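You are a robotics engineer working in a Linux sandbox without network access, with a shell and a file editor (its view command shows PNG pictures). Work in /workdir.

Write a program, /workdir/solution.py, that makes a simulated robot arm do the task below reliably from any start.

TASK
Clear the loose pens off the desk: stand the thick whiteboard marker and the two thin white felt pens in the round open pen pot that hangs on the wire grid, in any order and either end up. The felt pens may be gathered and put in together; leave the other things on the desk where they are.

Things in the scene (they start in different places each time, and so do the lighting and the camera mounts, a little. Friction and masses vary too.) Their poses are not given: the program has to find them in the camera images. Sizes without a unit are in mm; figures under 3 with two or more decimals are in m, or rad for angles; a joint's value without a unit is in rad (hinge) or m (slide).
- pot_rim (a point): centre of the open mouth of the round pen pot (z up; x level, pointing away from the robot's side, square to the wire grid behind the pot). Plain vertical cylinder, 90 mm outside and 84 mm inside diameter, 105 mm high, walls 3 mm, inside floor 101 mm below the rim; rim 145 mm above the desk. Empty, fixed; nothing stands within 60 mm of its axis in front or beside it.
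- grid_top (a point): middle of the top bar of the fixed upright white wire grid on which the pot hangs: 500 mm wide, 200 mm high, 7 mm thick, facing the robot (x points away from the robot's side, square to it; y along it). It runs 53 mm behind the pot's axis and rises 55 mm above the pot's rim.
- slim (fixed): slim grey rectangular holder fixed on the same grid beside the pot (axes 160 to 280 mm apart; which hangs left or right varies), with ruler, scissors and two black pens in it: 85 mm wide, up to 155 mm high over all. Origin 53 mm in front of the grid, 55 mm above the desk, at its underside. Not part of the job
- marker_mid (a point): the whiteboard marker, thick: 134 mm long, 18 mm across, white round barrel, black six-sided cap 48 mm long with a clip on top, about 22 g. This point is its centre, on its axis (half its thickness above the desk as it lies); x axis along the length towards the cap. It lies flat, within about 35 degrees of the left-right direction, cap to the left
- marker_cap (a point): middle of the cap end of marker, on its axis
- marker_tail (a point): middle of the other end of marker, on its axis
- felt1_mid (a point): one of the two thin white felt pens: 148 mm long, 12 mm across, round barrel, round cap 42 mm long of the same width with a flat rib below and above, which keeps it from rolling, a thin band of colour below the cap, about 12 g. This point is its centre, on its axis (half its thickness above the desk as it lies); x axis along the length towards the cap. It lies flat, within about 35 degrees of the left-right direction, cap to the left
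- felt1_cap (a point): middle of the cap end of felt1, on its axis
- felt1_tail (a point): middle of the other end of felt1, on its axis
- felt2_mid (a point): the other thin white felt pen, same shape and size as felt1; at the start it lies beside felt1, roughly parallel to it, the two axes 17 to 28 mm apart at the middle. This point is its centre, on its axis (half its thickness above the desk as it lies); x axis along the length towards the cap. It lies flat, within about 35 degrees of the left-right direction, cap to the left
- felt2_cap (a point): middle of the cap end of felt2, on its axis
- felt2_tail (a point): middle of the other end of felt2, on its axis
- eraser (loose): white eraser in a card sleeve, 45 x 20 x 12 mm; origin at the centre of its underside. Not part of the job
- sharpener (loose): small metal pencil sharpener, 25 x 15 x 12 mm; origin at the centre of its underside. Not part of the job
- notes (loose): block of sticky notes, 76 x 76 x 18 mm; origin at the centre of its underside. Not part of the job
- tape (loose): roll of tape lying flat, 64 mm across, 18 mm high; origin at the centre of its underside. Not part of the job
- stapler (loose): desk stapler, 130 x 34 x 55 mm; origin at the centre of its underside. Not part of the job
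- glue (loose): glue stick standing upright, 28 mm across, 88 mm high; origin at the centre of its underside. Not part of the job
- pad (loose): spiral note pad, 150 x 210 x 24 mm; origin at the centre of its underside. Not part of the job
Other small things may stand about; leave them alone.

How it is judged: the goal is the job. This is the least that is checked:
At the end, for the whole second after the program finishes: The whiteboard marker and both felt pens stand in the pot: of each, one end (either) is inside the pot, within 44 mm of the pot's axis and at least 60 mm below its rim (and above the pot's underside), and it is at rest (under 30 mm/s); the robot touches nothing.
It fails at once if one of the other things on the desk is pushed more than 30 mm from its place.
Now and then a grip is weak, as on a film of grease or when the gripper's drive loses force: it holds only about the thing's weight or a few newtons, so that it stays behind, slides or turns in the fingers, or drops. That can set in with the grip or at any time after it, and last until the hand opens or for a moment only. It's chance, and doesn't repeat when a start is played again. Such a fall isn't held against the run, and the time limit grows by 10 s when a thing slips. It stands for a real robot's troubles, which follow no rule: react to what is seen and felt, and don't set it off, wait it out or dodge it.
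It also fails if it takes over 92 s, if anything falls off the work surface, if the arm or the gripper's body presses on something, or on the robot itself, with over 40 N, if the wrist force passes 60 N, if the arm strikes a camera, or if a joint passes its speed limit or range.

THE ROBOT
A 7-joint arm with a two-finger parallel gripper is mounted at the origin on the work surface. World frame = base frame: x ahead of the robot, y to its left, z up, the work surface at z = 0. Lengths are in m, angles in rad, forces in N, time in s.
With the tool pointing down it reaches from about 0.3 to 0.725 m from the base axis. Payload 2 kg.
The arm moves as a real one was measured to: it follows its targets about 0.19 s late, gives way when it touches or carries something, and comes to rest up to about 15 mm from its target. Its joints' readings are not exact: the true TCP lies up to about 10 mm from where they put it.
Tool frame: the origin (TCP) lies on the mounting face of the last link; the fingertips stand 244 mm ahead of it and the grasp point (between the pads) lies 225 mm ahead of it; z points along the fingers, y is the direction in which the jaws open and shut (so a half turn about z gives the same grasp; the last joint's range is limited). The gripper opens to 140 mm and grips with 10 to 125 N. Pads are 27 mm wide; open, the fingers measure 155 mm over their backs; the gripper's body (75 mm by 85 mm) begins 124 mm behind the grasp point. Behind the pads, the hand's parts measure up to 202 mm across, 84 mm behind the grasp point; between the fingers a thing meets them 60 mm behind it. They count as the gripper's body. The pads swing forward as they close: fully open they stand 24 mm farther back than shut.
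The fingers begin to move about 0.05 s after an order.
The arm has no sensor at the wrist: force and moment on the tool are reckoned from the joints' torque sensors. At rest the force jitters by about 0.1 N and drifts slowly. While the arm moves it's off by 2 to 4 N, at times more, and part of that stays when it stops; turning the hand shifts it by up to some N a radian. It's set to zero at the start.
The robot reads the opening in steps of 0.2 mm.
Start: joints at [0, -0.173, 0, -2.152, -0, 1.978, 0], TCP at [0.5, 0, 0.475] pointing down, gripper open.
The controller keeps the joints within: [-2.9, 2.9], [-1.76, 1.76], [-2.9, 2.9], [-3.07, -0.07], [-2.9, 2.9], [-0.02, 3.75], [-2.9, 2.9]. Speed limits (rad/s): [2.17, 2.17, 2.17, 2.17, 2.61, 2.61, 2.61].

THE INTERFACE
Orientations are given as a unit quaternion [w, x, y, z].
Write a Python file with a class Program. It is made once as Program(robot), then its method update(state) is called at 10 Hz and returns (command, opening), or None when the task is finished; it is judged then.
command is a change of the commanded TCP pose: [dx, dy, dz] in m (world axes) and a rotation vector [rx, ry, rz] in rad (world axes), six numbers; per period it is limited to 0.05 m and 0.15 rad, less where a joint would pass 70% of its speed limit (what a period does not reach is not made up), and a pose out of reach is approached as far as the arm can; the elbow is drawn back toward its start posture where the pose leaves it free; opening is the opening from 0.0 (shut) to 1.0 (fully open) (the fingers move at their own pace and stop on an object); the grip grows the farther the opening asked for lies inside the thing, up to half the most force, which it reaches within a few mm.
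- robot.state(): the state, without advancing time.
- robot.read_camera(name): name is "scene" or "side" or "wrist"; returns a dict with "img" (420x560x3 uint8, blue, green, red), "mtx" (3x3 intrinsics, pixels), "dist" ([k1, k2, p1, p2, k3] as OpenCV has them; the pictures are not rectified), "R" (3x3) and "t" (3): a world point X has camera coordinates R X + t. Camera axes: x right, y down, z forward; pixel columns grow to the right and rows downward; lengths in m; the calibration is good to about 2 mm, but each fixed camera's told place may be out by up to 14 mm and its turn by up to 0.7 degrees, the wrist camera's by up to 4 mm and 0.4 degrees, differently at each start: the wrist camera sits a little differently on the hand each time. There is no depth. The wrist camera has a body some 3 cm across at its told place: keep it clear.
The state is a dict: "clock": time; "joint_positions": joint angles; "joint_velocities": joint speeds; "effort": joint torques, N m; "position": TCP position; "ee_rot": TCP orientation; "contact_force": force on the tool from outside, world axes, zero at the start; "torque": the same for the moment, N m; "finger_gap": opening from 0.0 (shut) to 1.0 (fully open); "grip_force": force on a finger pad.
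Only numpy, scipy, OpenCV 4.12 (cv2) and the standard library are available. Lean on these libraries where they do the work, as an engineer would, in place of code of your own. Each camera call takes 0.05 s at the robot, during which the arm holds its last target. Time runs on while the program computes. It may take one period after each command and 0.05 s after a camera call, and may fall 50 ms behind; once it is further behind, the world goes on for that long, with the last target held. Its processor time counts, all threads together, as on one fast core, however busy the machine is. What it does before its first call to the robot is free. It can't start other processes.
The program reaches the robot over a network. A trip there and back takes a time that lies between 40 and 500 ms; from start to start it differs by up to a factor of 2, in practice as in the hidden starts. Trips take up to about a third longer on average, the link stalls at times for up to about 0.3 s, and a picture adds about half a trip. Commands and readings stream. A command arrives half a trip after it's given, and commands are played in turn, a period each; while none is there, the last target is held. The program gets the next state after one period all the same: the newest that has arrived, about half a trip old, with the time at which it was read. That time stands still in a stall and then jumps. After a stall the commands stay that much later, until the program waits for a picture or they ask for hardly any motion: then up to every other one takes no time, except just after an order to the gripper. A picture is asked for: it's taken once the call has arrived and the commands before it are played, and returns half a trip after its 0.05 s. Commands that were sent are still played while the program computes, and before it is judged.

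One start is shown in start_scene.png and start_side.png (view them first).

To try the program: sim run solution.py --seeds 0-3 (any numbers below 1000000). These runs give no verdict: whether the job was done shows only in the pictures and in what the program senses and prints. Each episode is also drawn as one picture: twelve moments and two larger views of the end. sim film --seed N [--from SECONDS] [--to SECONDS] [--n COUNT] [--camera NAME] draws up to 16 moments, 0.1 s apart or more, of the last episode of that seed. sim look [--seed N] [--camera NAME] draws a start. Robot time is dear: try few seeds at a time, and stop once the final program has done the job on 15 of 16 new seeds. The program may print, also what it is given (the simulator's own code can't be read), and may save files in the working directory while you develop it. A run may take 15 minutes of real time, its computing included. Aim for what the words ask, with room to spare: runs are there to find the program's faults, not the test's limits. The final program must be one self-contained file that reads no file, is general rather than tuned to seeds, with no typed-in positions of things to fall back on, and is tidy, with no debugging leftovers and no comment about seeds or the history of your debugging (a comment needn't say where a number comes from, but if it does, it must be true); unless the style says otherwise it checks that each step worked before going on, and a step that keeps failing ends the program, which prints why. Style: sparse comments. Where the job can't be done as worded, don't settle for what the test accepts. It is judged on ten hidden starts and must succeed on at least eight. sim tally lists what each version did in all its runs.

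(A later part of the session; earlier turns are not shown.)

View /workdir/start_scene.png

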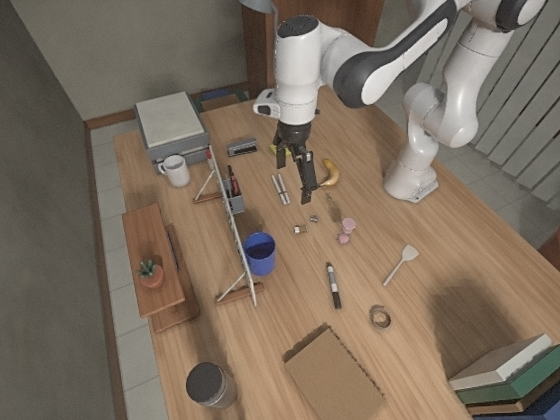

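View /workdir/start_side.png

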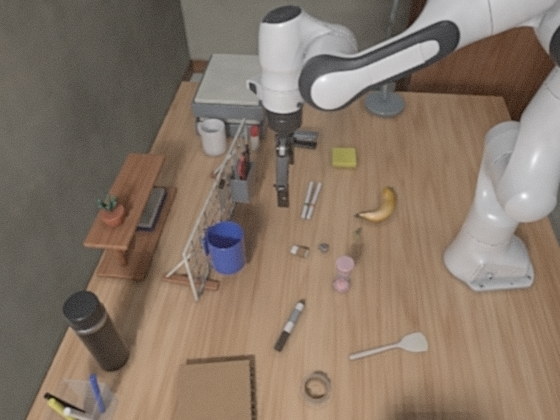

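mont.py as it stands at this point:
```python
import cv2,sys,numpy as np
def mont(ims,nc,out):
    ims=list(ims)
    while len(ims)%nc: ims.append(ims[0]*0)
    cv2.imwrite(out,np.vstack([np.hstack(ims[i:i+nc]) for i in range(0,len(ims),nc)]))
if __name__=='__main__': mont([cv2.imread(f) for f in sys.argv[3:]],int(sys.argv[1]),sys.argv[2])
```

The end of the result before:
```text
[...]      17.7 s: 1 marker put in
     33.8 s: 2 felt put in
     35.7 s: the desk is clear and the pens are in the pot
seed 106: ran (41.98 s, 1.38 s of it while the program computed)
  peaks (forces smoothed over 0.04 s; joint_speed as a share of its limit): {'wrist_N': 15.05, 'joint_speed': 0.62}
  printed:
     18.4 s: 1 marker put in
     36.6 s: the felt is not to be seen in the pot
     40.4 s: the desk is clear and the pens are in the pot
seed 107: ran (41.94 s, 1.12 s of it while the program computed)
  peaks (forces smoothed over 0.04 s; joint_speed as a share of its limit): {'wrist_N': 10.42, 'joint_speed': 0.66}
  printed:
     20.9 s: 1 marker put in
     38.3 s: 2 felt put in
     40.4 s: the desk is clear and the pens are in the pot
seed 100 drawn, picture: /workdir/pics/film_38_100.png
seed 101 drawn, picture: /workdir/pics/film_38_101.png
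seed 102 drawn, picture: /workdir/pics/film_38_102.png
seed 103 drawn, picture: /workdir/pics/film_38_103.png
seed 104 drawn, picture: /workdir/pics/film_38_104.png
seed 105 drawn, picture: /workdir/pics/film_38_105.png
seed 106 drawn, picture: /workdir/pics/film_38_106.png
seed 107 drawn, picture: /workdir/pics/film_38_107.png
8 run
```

```bash
cd /workdir; cat > ends.py <<'E'
import cv2,sys,glob,os
from mont import mont
o=[]
for s in range(int(sys.argv[1]),int(sys.argv[2])+1):
    f=max(glob.glob('pics/film_*_%d.png'%s),key=os.path.getmtime);im=cv2.imread(f)[675:].copy();cv2.putText(im,str(s),(250,30),0,1,(0,255,255),2);o.append(im)
mont(o,2,'m.png')
E
python3 ends.py 100 107; sim film --seed 103 --from 31 --to 37 --n 12 --camera wrist; sim film --seed 101 --from 34 --to 39 --n 12 --camera wrist
```

View /workdir/m.png

```text
picture: /workdir/pics/part_0_103.png
picture: /workdir/pics/part_1_101.png
```

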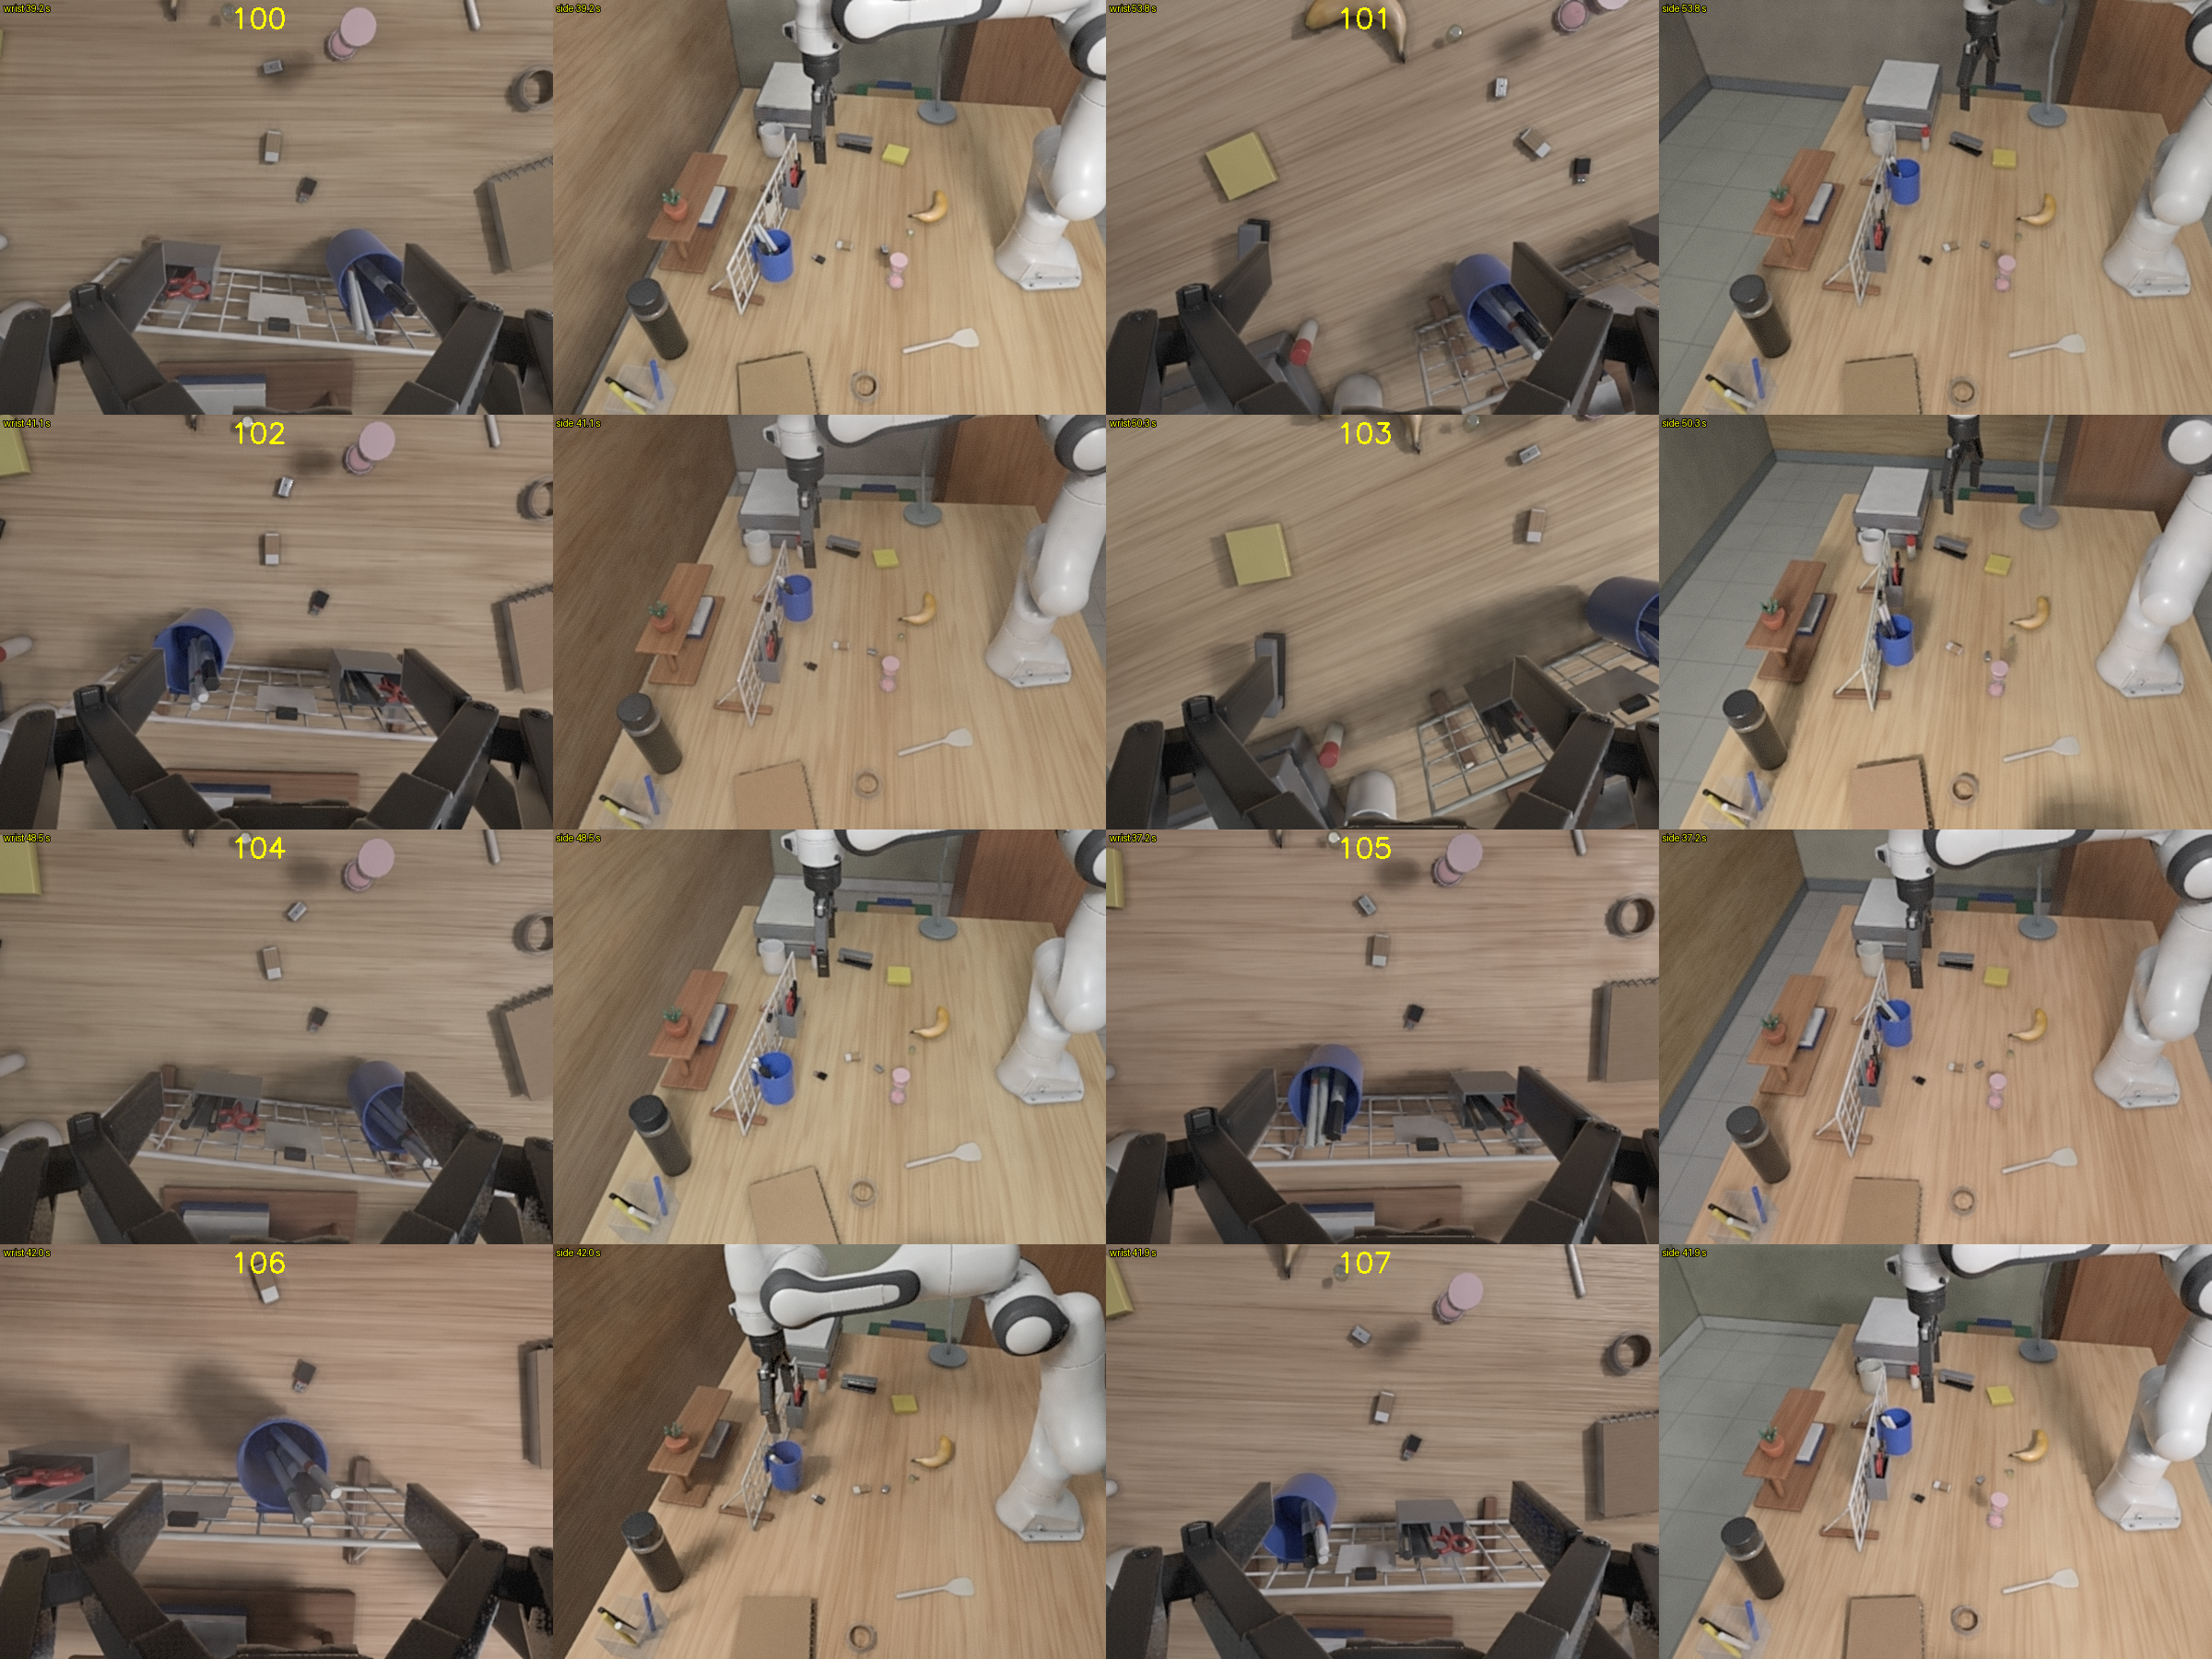

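```bash
cd /workdir && ls pics | tail -20; cat solution.py
```

View /workdir/pics/part_0_103.png

View /workdir/pics/part_1_101.png

```text
film_38_104.png
film_38_105.png
film_38_106.png
film_38_107.png
film_3_2.png
film_4_2.png
look_10.png
look_11.png
look_12.png
look_13.png
look_14.png
look_15.png
look_16.png
look_5.png
look_6.png
look_7.png
look_8.png
look_9.png
part_0_103.png
part_1_101.png
"""Stand the marker and the two felt pens in the pot that hangs on the wire grid.

A pose is [x, y, z, yaw, tilt] of the point between the fingertips. A pen is
pinched with the hand leaning along it, so that leaning the other way over the
pot brings it upright.
"""
from dataclasses import dataclass
from itertools import product

import cv2
import numpy as np
from scipy.interpolate import BPoly
from scipy.optimize import least_squares, minimize
from scipy.spatial.distance import cdist
from scipy.spatial.transform import Rotation

cv2.setNumThreads(1)
rad = np.radians
UP = np.array([0.0, 0.0, 1.0])

TIP, PAD_HALF, FULL_GAP = 0.244, 0.0135, 0.140
POT_R, POT_INNER, RIM_Z, POT_BASE_Z = 0.045, 0.042, 0.145, 0.040
GRID_BACK, GRID_TOP = 0.053, 0.200
LENGTH = {"marker": 0.134, "felt": 0.148}
WIDTH = {"marker": 0.018, "felt": 0.012}
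COUNT = {"marker": 1, "felt": 2}
BAND = 0.0255  # from a felt pen's middle to its colour band

PERIOD, TIME_LIMIT = 0.1, 92.0
SURVEY = np.array([0.54, 0.0, 0.35, 0.0, 0.0])
SEARCH = np.array([[0.50, 0.0, 0.27, 0.0, 0.45], [0.48, 0.25, 0.33, 0.4, 0.0],
                   [0.38, 0.0, 0.33, 0.0, -0.1], [0.48, -0.25, 0.33, -0.4, 0.0]])
HOVER, CARRY_Z, CLUTTER_TOP = 0.085, 0.285, 0.11
LEAN = rad(15)  # of a pen as it is let go, so that it tends to fall against the wall
RELEASE = 0.016  # the fingers part this much to let go
SURE_FIT = 0.72  # template score of a pen that lies in the open
PEN_AREA = 120e-6  # this much more of the pot's mouth covered is taken for one more pen
MAX_SETBACKS = 6
TRIM_LIMIT = np.array([0.025] * 3 + [0.06] * 3)

PANDA = [(0, .333, 0), (0, 0, -1), (0, .316, 1), (.0825, 0, 1),
         (-.0825, .384, -1), (0, 0, 1), (.088, .107, 1)]  # a, d, quarter turns
Q_START = np.array([0, -.173, 0, -2.152, 0, 1.978, 0])
Q_MIN = np.array([-2.9, -1.76, -2.9, -3.07, -2.9, -.02, -2.9])
Q_MAX = np.array([2.9, 1.76, 2.9, -.07, 2.9, 3.75, 2.9])
Q_SPEED = np.array([2.17] * 4 + [2.61] * 3)


class Failure(Exception):
    """The job cannot be finished."""


class Retry(Exception):
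    """This attempt failed; look again and start over."""


def heading(angle):
    return np.array([np.cos(angle), np.sin(angle), 0.0])


def wrap(angle):
    return (angle + np.pi) % (2 * np.pi) - np.pi


def tool_rot(yaw, tilt):
    """Positive tilt swings the fingers towards heading(yaw), away from the camera."""
    h, s, c = heading(yaw), np.sin(tilt), np.cos(tilt)
    return np.column_stack([c * h + s * UP, [h[1], -h[0], 0.0], s * h - c * UP])


def rotvec(matrix):
    return cv2.Rodrigues(matrix)[0].ravel()


def hand_spheres(gap):
    """Rows of x, y, z, radius in the tool frame, measured from the shut fingertips."""
    g = 500 * gap
    back = 100 * (1 - np.sqrt(1 - (g / 100 - .05) ** 2))
    finger = [(g + 4, -6 - back, 6), (g + 4, -18 - back, 7), (g + 5, -32 - back, 8),
              (g + 7, -46 - back, 10), (g + 12, -62 - back, 13), (g + 19, -80 - back, 14),
              (.7 * g + 30, -106 - .7 * back, 15), (.35 * g + 43, -135, 15), (54, -165, 15),
              (.6 * g + 10, -112 - .6 * back, 12), (.3 * g + 12, -140, 12)]
    rows = [(x, side * y, z, r) for y, z, r in finger for side in (-1, 1) for x in (-8, 8)]
    rows += [(0, 0, -185, 48), (0, 0, -230, 48), (0, 0, -290, 60), (0, 0, -360, 65),
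             (-81, 0, -224, 25), (55, 55, -275, 35), (55, -55, -275, 35)]
    return np.array(rows) / 1000


def hand_at(pose, gap):
    spheres = hand_spheres(gap)
    return np.c_[pose[:3] + spheres[:, :3] @ tool_rot(*pose[3:]).T, spheres[:, 3]]


def forward_kinematics(q):
    frame, axes, origins = np.eye(4), [], []
    for (a, d, sa), angle in zip(PANDA, q):
        c, s, ca = np.cos(angle), np.sin(angle), 1 - abs(sa)
        frame = frame @ np.array([[c, -s, 0, a], [s * ca, c * ca, -sa, -sa * d],
                                  [s * sa, c * sa, ca, ca * d], [0, 0, 0, 1]])
        axes.append(frame[:3, 2])
        origins.append(frame[:3, 3])
    axes, tcp = np.array(axes), frame[:3, 3]
    return tcp, frame[:3, :3], np.vstack([np.cross(axes, tcp - origins).T, axes.T])


def predict_joints(q, poses):
    """Joint path that a controller with a lazy elbow takes through the poses."""
    path = [np.asarray(q)]
    for pose in poses:
        q, rot = path[-1], tool_rot(*pose[3:])
        for _ in range(2):
            tcp, now, jac = forward_kinematics(q)
            error = np.r_[pose[:3] - TIP * rot[:, 2] - tcp, rotvec(rot @ now.T)]
            pull = 0.01 * (Q_START - q)
            q = q + pull + jac.T @ np.linalg.solve(jac @ jac.T + 1e-3 * np.eye(6), error - jac @ pull)
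        path.append(q)
    return np.array(path)


@dataclass(eq=False)
class Pen:
    kind: str
    mid: np.ndarray
    angle: float
    score: float = 0.0

    def axis(self, count=15):
        return self.mid + np.outer(np.linspace(-.5, .5, count), LENGTH[self.kind] * heading(self.angle))


class View:
    """A calibrated picture. The desk's wood is warm in light and in shadow; the pens are not."""

    def __init__(self, shot, hand=None):
        self.img = shot["img"]
        self.K, self.dist = np.array(shot["mtx"]), np.array(shot["dist"], float)
        self.R, self.t = np.array(shot["R"]), np.array(shot["t"])
        self.eye = -self.R.T @ self.t
        self.log = np.log(cv2.GaussianBlur(self.img.astype(np.float32), (0, 0), 0.8) + 4)
        b, g, r = cv2.split(self.log)
        self.warm, self.green, light = r - b, g - (r + b) / 2, (r + g + b) / 3
        self.hidden = np.zeros(b.shape, np.uint8)
        if hand is not None:
            self.paint(self.hidden, hand[:, :3], hand[:, 3] + 0.004, 1)
        wood = (self.warm > 0.18) & (self.hidden == 0)
        self.wood = float(np.median(self.warm[wood])) if wood.any() else 0.3
        self.light = light - (float(np.median(light[wood])) if wood.any() else light.mean())
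        self.blue = np.uint8((self.warm < -0.03) & (self.warm + 3 * self.green < -0.1) & (self.green < 0.01)
                             & (self.hidden == 0))
        self.grey = np.clip((self.wood - self.warm) / self.wood * 1.6 - 0.35, 0, 1)
        self.grey *= (self.warm > -0.2) & (self.hidden == 0)
        self.vivid = np.maximum(self.warm - self.wood, 2 * self.green)

    def project(self, points):
        cam = np.asarray(points) @ self.R.T + self.t
        depth = np.maximum(cam[..., 2], 1e-3)
        xy = cam[..., :2] / depth[..., None]
        r2 = np.minimum((xy ** 2).sum(-1, keepdims=True), 1.5)
        xy = xy * (1 + self.dist[0] * r2 + self.dist[1] * r2 ** 2)
        return xy * self.K.diagonal()[:2] + self.K[:2, 2], depth

    def on_plane(self, pixels, z):
        xy = cv2.undistortPoints(np.float64(pixels).reshape(-1, 1, 2), self.K, self.dist)[:, 0]
        rays = np.c_[xy, np.ones(len(xy))] @ self.R
        return self.eye + rays * ((z - self.eye[2]) / np.minimum(rays[:, 2:], -0.05))

    def sample(self, layer, points, outside=0.0):
        uv = np.float32(self.project(points)[0])
        values = cv2.remap(layer, uv.reshape(-1, uv.shape[-2], 2), None, cv2.INTER_LINEAR,
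                           borderValue=outside)
        return values.reshape(uv.shape[:-1] + layer.shape[2:])

    def paint(self, mask, centres, radii, value):
        uv, depth = self.project(centres)
        for (u, v), d, r in zip(uv, depth, np.broadcast_to(radii, depth.shape)):
            if d > 2 * r and d > 0.06:
                cv2.circle(mask, (round(u), round(v)), round(self.K[0, 0] * r / d), value, -1)

    def clutter(self, pens, slack):
        """Mask of all that is neither bare desk nor one of the pens."""
        mask = np.uint8((abs(self.warm - self.wood) > 0.1) | (abs(self.green) > 0.045) | (self.light < -1.2))
        for pen in pens:
            self.paint(mask, pen.axis(30), WIDTH[pen.kind] / 2 + 0.003 + slack, 0)
        mask = cv2.morphologyEx(mask, cv2.MORPH_OPEN, np.ones((2, 2), np.uint8)) | self.hidden
        mask[[0, -1]] = mask[:, [0, -1]] = 1
        return mask


class Silhouette:
    """A lower bound, from one view, on how far points are from the things in a mask."""

    def __init__(self, view, mask, slack=0.0):
        self.view, self.slack = view, slack
        self.pixels = cv2.distanceTransform(1 - mask, cv2.DIST_L2, 3)

    def clearance(self, points):
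        scale = self.view.project(points)[1] / self.view.K[0, 0]
        return self.view.sample(self.pixels, points) * scale - self.slack


def strip(along, across):
    return np.stack(np.meshgrid(along, across), -1).reshape(-1, 2)


def pen_template(kind):
    """Sample points (along, across) on a pen, beside it and beyond its ends, with their weights."""
    half, r = LENGTH[kind] / 2, WIDTH[kind] / 2
    along, core = np.linspace(-half + .003, half - .003, 28), np.linspace(-r + .002, r - .002, 3)
    parts = [(strip(along, core), 1.0), (strip(along, [-r - .0025, r + .0025]), -0.5),
             (strip([-half - .006, -half - .003, half + .003, half + .006], core), -0.3)]
    return np.vstack([p for p, _ in parts]), np.concatenate([np.full(len(p), w / len(p)) for p, w in parts])


TEMPLATE = {kind: pen_template(kind) for kind in LENGTH}


def on_pen(mid, angle, points):
    return mid + points @ np.array([heading(angle), heading(angle + np.pi / 2)])


def fit_pen(view, layer, kind, mid, angle):
    points, weights = TEMPLATE[kind]
    mid = np.r_[mid[:2], WIDTH[kind] / 2]

    def placed(x):
        return mid + x[0] * heading(angle) + x[1] * heading(angle + np.pi / 2), angle + 15 * x[2]

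    simplex = np.vstack([np.zeros(3), np.diag([.006, .002, .002])])
    fit = minimize(lambda x: -weights @ view.sample(layer, on_pen(*placed(x), points)), np.zeros(3),
                   method="Nelder-Mead", options=dict(xatol=3e-4, fatol=2e-3, maxfev=100, initial_simplex=simplex))
    return Pen(kind, *placed(fit.x), -fit.fun)


def markings(view, kind, mid, angle):
    """Positive if a pen with its cap towards `angle` shows the markings of its kind."""
    def along(layer, start, stop):
        return view.sample(layer, on_pen(mid, angle, strip(np.linspace(start, stop, 12), [-.003, 0, .003])))

    tail, label, neck, cap = (np.median(along(view.light, *span)) for span in
                              ((-.058, -.048), (-.036, -.010), (.003, .013), (.036, .062)))
    if kind == "marker":
        return min(tail - label - 0.08, neck - label - 0.15, neck - cap - 0.25, label - cap + 0.2, neck + 0.6)
    band = np.sort(along(view.vivid, BAND - .007, BAND + .007))[-6]
    return min(band - 0.06, 0.7 - abs(label - cap), max(label, cap) + 0.5)


def confirm_pen(view, pen):
    """Check the pen's markings, and point its angle at the cap. Where its ends are unclear,
    the markings may also shift it along its length."""
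    if pen.score < (0.52 if pen.kind == "marker" else 0.48):
        return False
    for slides in ([0.0], np.linspace(-0.02, 0.02, 6) if pen.score < SURE_FIT else [-0.005, 0.005]):
        poses = [(pen.mid + s * heading(pen.angle), wrap(pen.angle + turn)) for s in slides for turn in (0, np.pi)]
        proof = [markings(view, pen.kind, *pose) for pose in poses]
        if max(proof) > (0.1 if pen.score < SURE_FIT and pen.kind == "marker" else 0):
            pen.mid, pen.angle = poses[np.argmax(proof)]
            if pen.kind == "felt":
                points = strip(BAND + np.linspace(-0.012, 0.012, 25), [-0.002, 0.002])
                colour = np.maximum(view.sample(view.vivid, on_pen(pen.mid, pen.angle, points)) - 0.03, 1e-6)
                pen.mid = pen.mid + (np.average(points[:, 0], weights=colour) - BAND) * heading(pen.angle)
            return True
    return False


def find_pens(view, centre, reach, rack):
    """Pens lying within reach of centre: a bar filter proposes, the template and the markings decide."""
    unknown = view.hidden.copy()
    for outline in (pot_outline(view, rack.rim), rack.holder_outline(view)):
        cv2.fillConvexPoly(unknown, np.int32(outline.round()), 1)
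    layer = np.where(unknown, np.float32(0.35), view.grey)
    cell = 0.0025
    n = 2 * int(reach / cell) + 1
    ticks = (np.arange(n) - n // 2) * cell
    xs, ys = np.meshgrid(centre[0] + ticks, centre[1] + ticks)
    plan = view.sample(layer, np.dstack([xs, ys, np.full_like(xs, 0.007)]))
    proposals = []
    for degrees in range(0, 180, 5):
        turn = cv2.getRotationMatrix2D((n // 2, n // 2), degrees, 1)
        turned = cv2.warpAffine(plan, turn, (n, n))
        bar, end = cv2.blur(turned, (55, 3)), cv2.blur(turned, (3, 3))
        score = (bar - 0.25 * (np.roll(bar, 5, 0) + np.roll(bar, -5, 0))
                 - 0.15 * (np.roll(end, 33, 1) + np.roll(end, -33, 1)))
        peaks = (score > 0.45) & (score >= cv2.dilate(score, np.ones((5, 25), np.uint8)))
        for row, col in np.argwhere(peaks):
            mid = on_pen(np.r_[centre[:2], 0], rad(degrees), np.array([ticks[col], ticks[row]]))
            proposals.append((score[row, col], mid, rad(degrees)))

    def covered(mid, angle, others):
        line = Pen("marker", mid, angle).axis()[:, None, :2]
        return any((np.linalg.norm(line - o.axis(40)[:, :2], axis=2).min(1) < 0.008).mean() > 0.5 for o in others)

    def attempt(kind, mid, angle):
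        pen = fit_pen(view, layer, kind, mid, angle)
        found = np.hypot(*pen.mid[:2]) < 0.8 and confirm_pen(view, pen) and not covered(pen.mid, pen.angle, pens)
        if found:
            pens.append(pen)
        return found

    pens, tried = [], []
    for _, mid, angle in sorted(proposals, key=lambda p: -p[0])[:60]:
        if len(tried) < 12 and not covered(mid, angle, pens + tried):
            tried.append(Pen("felt", mid, angle))
            if not attempt("marker", mid, angle):
                attempt("felt", mid, angle)
    felts = [p for p in pens if p.kind == "felt"]
    if len(felts) == 1:  # the other may lie right against it
        for side in (-1, 1):
            attempt("felt", felts[0].mid + side * 0.013 * heading(felts[0].angle + np.pi / 2), felts[0].angle)
    return pens


CIRCLE = np.array([heading(a) for a in np.linspace(0, 2 * np.pi, 48, endpoint=False)])


def pot_outline(view, rim):
    ring = rim + POT_R * CIRCLE
    uv = view.project(np.vstack([ring, ring - (RIM_Z - POT_BASE_Z) * UP]))[0]
    return cv2.convexHull(np.float32(uv))


def pot_edges(view, rim, reach, blocked):
    """Where blue ends, within `reach` pixels across the expected outline of the pot."""
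    corners = pot_outline(view, rim)[:, 0]
    corners = np.vstack([corners, corners[:1]])
    run = np.r_[0, np.cumsum(np.linalg.norm(np.diff(corners, axis=0), axis=1))]
    ticks = np.linspace(0, run[-1], 120, endpoint=False)
    points = np.column_stack([np.interp(ticks, run, column) for column in corners.T])
    normals = (np.roll(points, -1, 0) - np.roll(points, 1, 0))[:, ::-1] * [1, -1]
    normals /= np.linalg.norm(normals, axis=1, keepdims=True)
< truncated lines 350-793 >
...side)
        self.rack = Rack(rim, angle, holder)
        self.take_stock(view)
        self.clutter += [Silhouette(v, v.clutter(self.loose, slack), slack)
                         for v, slack in zip(views, (0.01, 0.01, 0.003))]

    def picture_from(self, pose):
        arm = self.arm
        yield from arm.move(pose, shape=arc, each=arm.open_when_clear)
        yield from arm.settle()
        return arm.picture()

    def take_stock(self, view):
        """Note the pens and the clutter in a picture."""
        pens = find_pens(view, view.on_plane([[280, 170]], 0)[0], 0.45, self.rack)
        self.clutter.append(Silhouette(view, view.clutter(pens, 0.003), 0.003))
        known = list(self.loose)
        for pen in sorted(pens, key=lambda p: -p.score):
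            twins = [p for p in known if p.kind == pen.kind and np.linalg.norm(p.mid - pen.mid) < 0.03]
            if twins:
                known.remove(min(twins, key=lambda p: np.linalg.norm(p.mid - pen.mid)))
            elif sum(p.kind == pen.kind for p in self.loose) < COUNT[pen.kind]:
                if pen.kind in self.lost() or pen.score > SURE_FIT:
                    self.loose.append(pen)

    def look_in_pot(self):
        """Felt pens are counted by their bands, the marker by how much more of the mouth is covered."""
        yaw = np.clip(self.arm.pose[3], -1.0, 1.0)
        view = yield from self.picture_from(np.r_[(self.rack.rim - 0.005 * heading(yaw))[:2], 0.275, yaw, rad(-4)])
        rim = find_pot(view, self.rack.rim, self.rack.angle)
        rim = self.rack.rim if rim is None else rim
        mask, area, bands = pot_contents(view, rim)
        filled, self.covered = area - self.covered > PEN_AREA, area
        self.contents = (Silhouette(view, mask), rim) if area > PEN_AREA else None
        if bands > self.potted["felt"]:
            self.potted["felt"] = bands
        elif filled and self.last_held == "marker" and "marker" in self.lost():
            self.potted["marker"] = 1
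        self.take_stock(view)
        self.filled = bool(self.lost()) and (self.filled or filled)

    def lost(self):
        """Kinds of the pens that are neither on the desk nor known to be in the pot."""
        lost = []
        for kind, total in COUNT.items():
            rest = total - sum(p.kind == kind for p in self.loose)
            self.potted[kind] = min(self.potted[kind], rest)
            lost += [kind] * (rest - self.potted[kind])
        return lost

    def search(self):
        """Account for every pen afresh."""
        yield from self.back_out()
        if self.hold:
            yield from self.put_back()
        self.loose = []
        self.take_stock((yield from self.picture_from(SURVEY)))
        if not self.lost():
            return
        yield from self.look_in_pot()
        for pose in SEARCH:
            if not self.lost() or self.filled and self.hurried():
                break
            self.take_stock((yield from self.picture_from(pose)))
        lost = self.lost()
        if lost and not self.loose:
            raise Failure(f"cannot see the {' or the '.join(lost)}"
                          + (", though it may be hidden in the pot" if self.filled else ""))

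    # Picking up

    def grasp_cost(self, grasp, others, budget):
        """Grows as the hand, or the lifted pens, come near the fixtures, the clutter or other pens."""
        heights = np.array([0.01, 0.03, 0.055, HOVER, 0.12, 0.16, 0.2])
        poses = [grasp.pose(h, grasp.standoff) for h in heights] + [grasp.pose(0.018, grasp.standoff / 2)]
        shut = len(grasp.pens) * WIDTH[grasp.pens[0].kind]
        hand = np.vstack([hand_at(p, grasp.gap()) for p in poses]
                         + [hand_at(grasp.pose(), gap) for gap in np.linspace(shut, grasp.gap(), 3)])
        points, radii = hand[:, :3], hand[:, 3]
        lifted = (np.vstack([p.axis() for p in grasp.pens]) - grasp.standoff * grasp.lead()
                  + heights[:, None, None] * UP)
        fixed = min((self.rack.distance(points) - radii).min(), self.rack.distance(lifted).min() - 0.005)
        cost = 500 * max(0, 0.012 - fixed) + 80 * max(0, 0.025 - fixed)
        if fixed < -0.004 or cost > budget:
            return np.inf
        free = np.max([s.clearance(points) for s in self.clutter] + [points[:, 2] - CLUTTER_TOP], axis=0)
        cost += 400 * max(0, 0.004 - (free - radii).min())
        for pen in others:
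            free = cdist(points, pen.axis(40)).min(1) - WIDTH[pen.kind] / 2
            cost += 800 * max(0, 0.004 - (free - radii).min())
        return cost

    def choose_grasp(self, pens):
        others = [p for p in self.loose if p not in pens]
        axis = common_axis(pens, pens[0].angle)
        options = []
        for yaw, tilt, shift, margin, standoff in product(
                (wrap(axis), wrap(axis + np.pi)), (-35, -24, -48, 35, 24, 48),
                (0.003, 0.02, 0.038, 0.055, -0.012), (0.016, 0.008), (0.0, 0.05, 0.1)):
            cost = (abs(abs(tilt) - 35) / 6 + 4 * (tilt > 0) + 80 * abs(shift) + 2 * (margin < 0.01)
                    + 50 * standoff + 0.4 * abs(yaw))
            options.append((cost, Grasp(pens, yaw, rad(tilt), shift, margin, standoff)))
        lowest, best = np.inf, None
        for cost, grasp in sorted(options, key=lambda o: o[0]):
            if cost >= lowest:
                break
            cost += self.grasp_cost(grasp, others, lowest - cost)
            if cost < lowest and reachable(grasp.pose()):
                lowest, best = cost, grasp
        return best

    def transfer(self):
        groups = [[p] for p in sorted(self.loose, key=lambda p: p.kind != "marker")]
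        felts = [p for p in self.loose if p.kind == "felt"]
        if len(felts) == 2 and side_by_side(*felts):
            groups.insert(len(groups) - 2, felts)
        grasp = next(filter(None, map(self.choose_grasp, groups)), None)
        if grasp is None:
            raise Failure(f"no room for the hand at the {groups[0][0].kind}")
        self.loose = [p for p in self.loose if p not in grasp.pens]
        yield from self.pick(grasp)
        yield from self.put_in()
        kind, count = self.last_held, len(grasp.pens)
        before = self.potted[kind]
        if self.hurried():
            self.potted[kind] += count
            return
        yield from self.look_in_pot()
        if self.potted[kind] < before + count:
            raise Retry(f"the {kind} is not to be seen in the pot")
        self.report(f"{count} {kind} put in")

    def pick(self, grasp):
        arm = self.arm
        kind = grasp.pens[0].kind
        arm.opening = grasp.gap() + (0.012 if grasp.margin > 0.01 else 0.0)
        yield from arm.move(grasp.pose(HOVER, grasp.standoff), shape=arc)
        yield from arm.settle()
        aim = np.mean([p.mid for p in grasp.pens], axis=0)
        seen = [p for p in find_pens(arm.picture(), aim, 0.14, self.rack)
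                if p.kind == kind and np.linalg.norm(p.mid - aim) < 0.045
                and abs(common_axis([p], grasp.yaw) - grasp.yaw) < rad(25)]
        if len(seen) >= len(grasp.pens):
            grasp.pens = sorted(seen, key=lambda p: np.linalg.norm(p.mid - aim))[:len(grasp.pens)]
            grasp.yaw = common_axis(grasp.pens, grasp.yaw)
        elif self.missed is None or np.linalg.norm(self.missed - aim) > 0.015:
            self.missed = aim  # if it shows in this place again, the view from above is trusted
            raise Retry(f"the {kind} is not where it was seen")
        arm.opening = grasp.gap()
        yield from arm.move(grasp.pose(HOVER, grasp.standoff), 0.15)
        yield from arm.move(grasp.pose(0.018, grasp.standoff), 0.07, servo=True)
        if grasp.standoff:
            self.way_out = grasp.pose(0.015, grasp.standoff)
            yield from arm.move(grasp.pose(0.018), 0.06, servo=True)
            yield from arm.wait(arm.lag, servo=True)
        yield from arm.touch_down()
        hold = grasp.hold()
        yield from self.pinch(hold)
        self.hold, self.last_held, self.home = hold, kind, grasp.pose(0, grasp.standoff)
        yield from arm.move(grasp.pose(0.015), 0.08, each=self.check_grip)
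        yield from self.back_out()
        if self.rack.distance(arm.pose[:3] + 0.1 * UP) < 0.09:
            yield from arm.move(at_height(arm.pose, 0.18), 0.2, each=self.check_grip)

    def back_out(self):
        if self.way_out is not None:
            yield from self.arm.move(self.way_out, 0.1)
            self.way_out = None

    def pinch(self, hold):
        """Two pens side by side roll out of a hard grip, so they are squeezed less than one."""
        arm = self.arm
        width = hold.count * WIDTH[hold.kind]
        for again in (False, True):
            yield from arm.work_fingers(width + 0.003, 0.08)
            yield from arm.work_fingers(width - (0.004 if hold.count == 1 else 0.0022), 0.03)
            yield from arm.wait(arm.lag - 1)
            gap, grip = arm.gap, arm.grip
            fits = gap < width + 0.002
            if fits and grip > 8 and (again or grip > 12e3 * (gap - arm.opening)):
                return
            yield from arm.let_go()
            if not fits:
                break
            self.report(f"the grip on the {hold.kind} feels weak")
        raise Retry(f"no proper grip on the {hold.kind}: {grip:.0f} N at {1000 * gap:.0f} mm")

    def check_grip(self):
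        if self.arm.grip < 0.5 and self.arm.gap < self.arm.opening + 0.0005:
            kind, self.hold = self.hold.kind, None
            raise Retry(f"the {kind} slipped out")

    def put_back(self):
        """Let the held pens down where they were picked up."""
        arm, self.hold = self.arm, None
        yield from arm.move(at_height(arm.pose, CARRY_Z), 0.2)
        yield from arm.move(self.home + [0, 0, 0.04, 0, 0], 0.3, arc)
        yield from arm.settle()
        yield from arm.let_go()

    # Putting in

    def in_pot(self, side, offset=np.zeros(3)):
        """Pose at which the held pens lean deep in the pot, the hand coming from one side."""
        hold, camera_below = self.hold, -np.sign(self.home[4])
        slant = np.clip(camera_below * hold.angle - LEAN, rad(-15), rad(56))
        yaw = (np.arctan2(self.rack.rim[1], self.rack.rim[0]) + self.rack.angle) / 2 + side * rad(52)
        if camera_below < 0:
            yaw -= side * np.pi
        down = tool_rot(yaw, camera_below * slant) @ hold.direction()
        above = max(0.016, -hold.lengths.max() * down[2] - 0.085)
        tips = self.rack.rim + offset + down * (above + 0.025) / down[2] - 0.025 * UP
        return np.r_[tips, yaw, camera_below * slant]

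    def free_spot(self, side, jams):
        """Offset in the pot that keeps the held pens clear of its wall and of those already in it.
        The first pen goes towards the wall that it leans to, to leave room for the others."""
        hold, pose = self.hold, self.in_pot(side)
        rot = tool_rot(*pose[3:])
        down = rot @ hold.direction()
        shaft = np.array([pose[:3] - self.rack.rim + a * down + b * rot[:, 1]
                          for a in np.linspace(0.2, 1, 6) * hold.lengths.max() for b in hold.sideways()])
        offsets = np.vstack([r * CIRCLE[::2] for r in np.arange(0, 0.025, 0.004)])
        points = offsets[:, None] + shaft
        wall = POT_INNER - np.linalg.norm(points[..., :2], axis=-1).max(1) - WIDTH[hold.kind] / 2
        if self.contents is None:
            score = -offsets @ down
        else:
            pens = self.contents[0].clearance(self.contents[1] + points)
            score = np.minimum(wall, (pens.min(1) + pens.mean(1)) / 2) + 0.1 * wall
        score -= 10 * np.maximum(0.012 - wall, 0)
        hand = hand_at(pose, self.arm.gap + RELEASE)
        hand = hand[hand[:, 2] - hand[:, 3] < GRID_TOP + 0.005]
        towards_grid = ((hand[:, :3] - self.rack.rim) @ heading(self.rack.angle) + hand[:, 3]).max(initial=0)
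        score -= 2 * np.maximum(towards_grid + offsets @ heading(self.rack.angle) - (GRID_BACK - 0.006), 0)
        for jam in jams:
            score -= 2 * np.maximum(0.02 - np.linalg.norm(offsets - jam, axis=1), 0)
        return offsets[score.argmax()]

    def lower_in(self, goal):
        """Returns whether the pens went in deep enough to be let go."""
        arm, rest = self.arm, self.arm.force[2]

        def blocked():
            self.check_grip()
            return arm.force[2] > rest + 7 and arm.measured()[0][2] > arm.past[-arm.lag][2] + 0.012

        if (yield from arm.move(goal, 0.08, servo=True, each=blocked)):
            yield from arm.settle()
        else:
            yield from arm.move(at_height(goal, arm.measured()[0][2]), 0.2)
        return arm.measured()[0][2] - self.hold.lengths.min() < self.rack.rim[2] - 0.032

    def hold_changed(self, view, side):
        hold = self.hold
        angles, lengths = see_hold(view, *self.arm.measured(), hold)
        if abs(lengths * np.exp(1j * angles) - hold.lengths * np.exp(1j * hold.angle)).mean() < 0.013:
            return False
        self.report(f"the {hold.kind} has moved in the fingers")
        hold.angle, hold.lengths = angles.mean(), lengths
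        down = tool_rot(*self.in_pot(side)[3:]) @ hold.direction()
        if np.ptp(angles) > rad(25) or down[2] > -np.cos(rad(28)) or lengths.min() < 0.045:
            raise Retry(f"the {hold.kind} cannot go in as it is held")
        return True

    def put_in(self):
        arm, hold = self.arm, self.hold
        side = min((-1, 1), key=lambda s: abs(self.in_pot(s)[3] - arm.pose[3]))
        jams = []
        for _ in range(4):
            entry = hold.lengths.max() + RIM_Z + (0.04 if self.contents is None else 0.062)
            above = self.in_pot(side)
            yield from arm.move(at_height(above, max(CARRY_Z, entry)), 0.35, carry_path, each=self.check_grip)
            yield from arm.move(at_height(above, entry), 0.15, each=self.check_grip)
            yield from arm.settle()
            view = arm.picture()
            self.check_grip()
            rim = find_pot(view, self.rack.rim, self.rack.angle)
            if rim is not None:
                self.rack.rim = rim
            if self.hold_changed(view, side):
                continue
            offset = self.free_spot(side, jams)
            goal = self.in_pot(side, offset)
            yield from arm.move(at_height(goal, entry), 0.12, each=self.check_grip)
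            yield from arm.wait(arm.lag - 1, servo=True)
            yield from arm.align(0.005)
            if (yield from self.lower_in(goal)):
                self.hold = None
                yield from arm.let_go()
                yield from arm.move(at_height(goal, goal[2] + 0.04), 0.15)
                return
            self.report(f"the {hold.kind} met something in the pot")
            jams.append(offset)
            yield from arm.move(at_height(goal, entry), 0.15, each=self.check_grip)
        raise Retry(f"cannot get the {hold.kind} into the pot")
```

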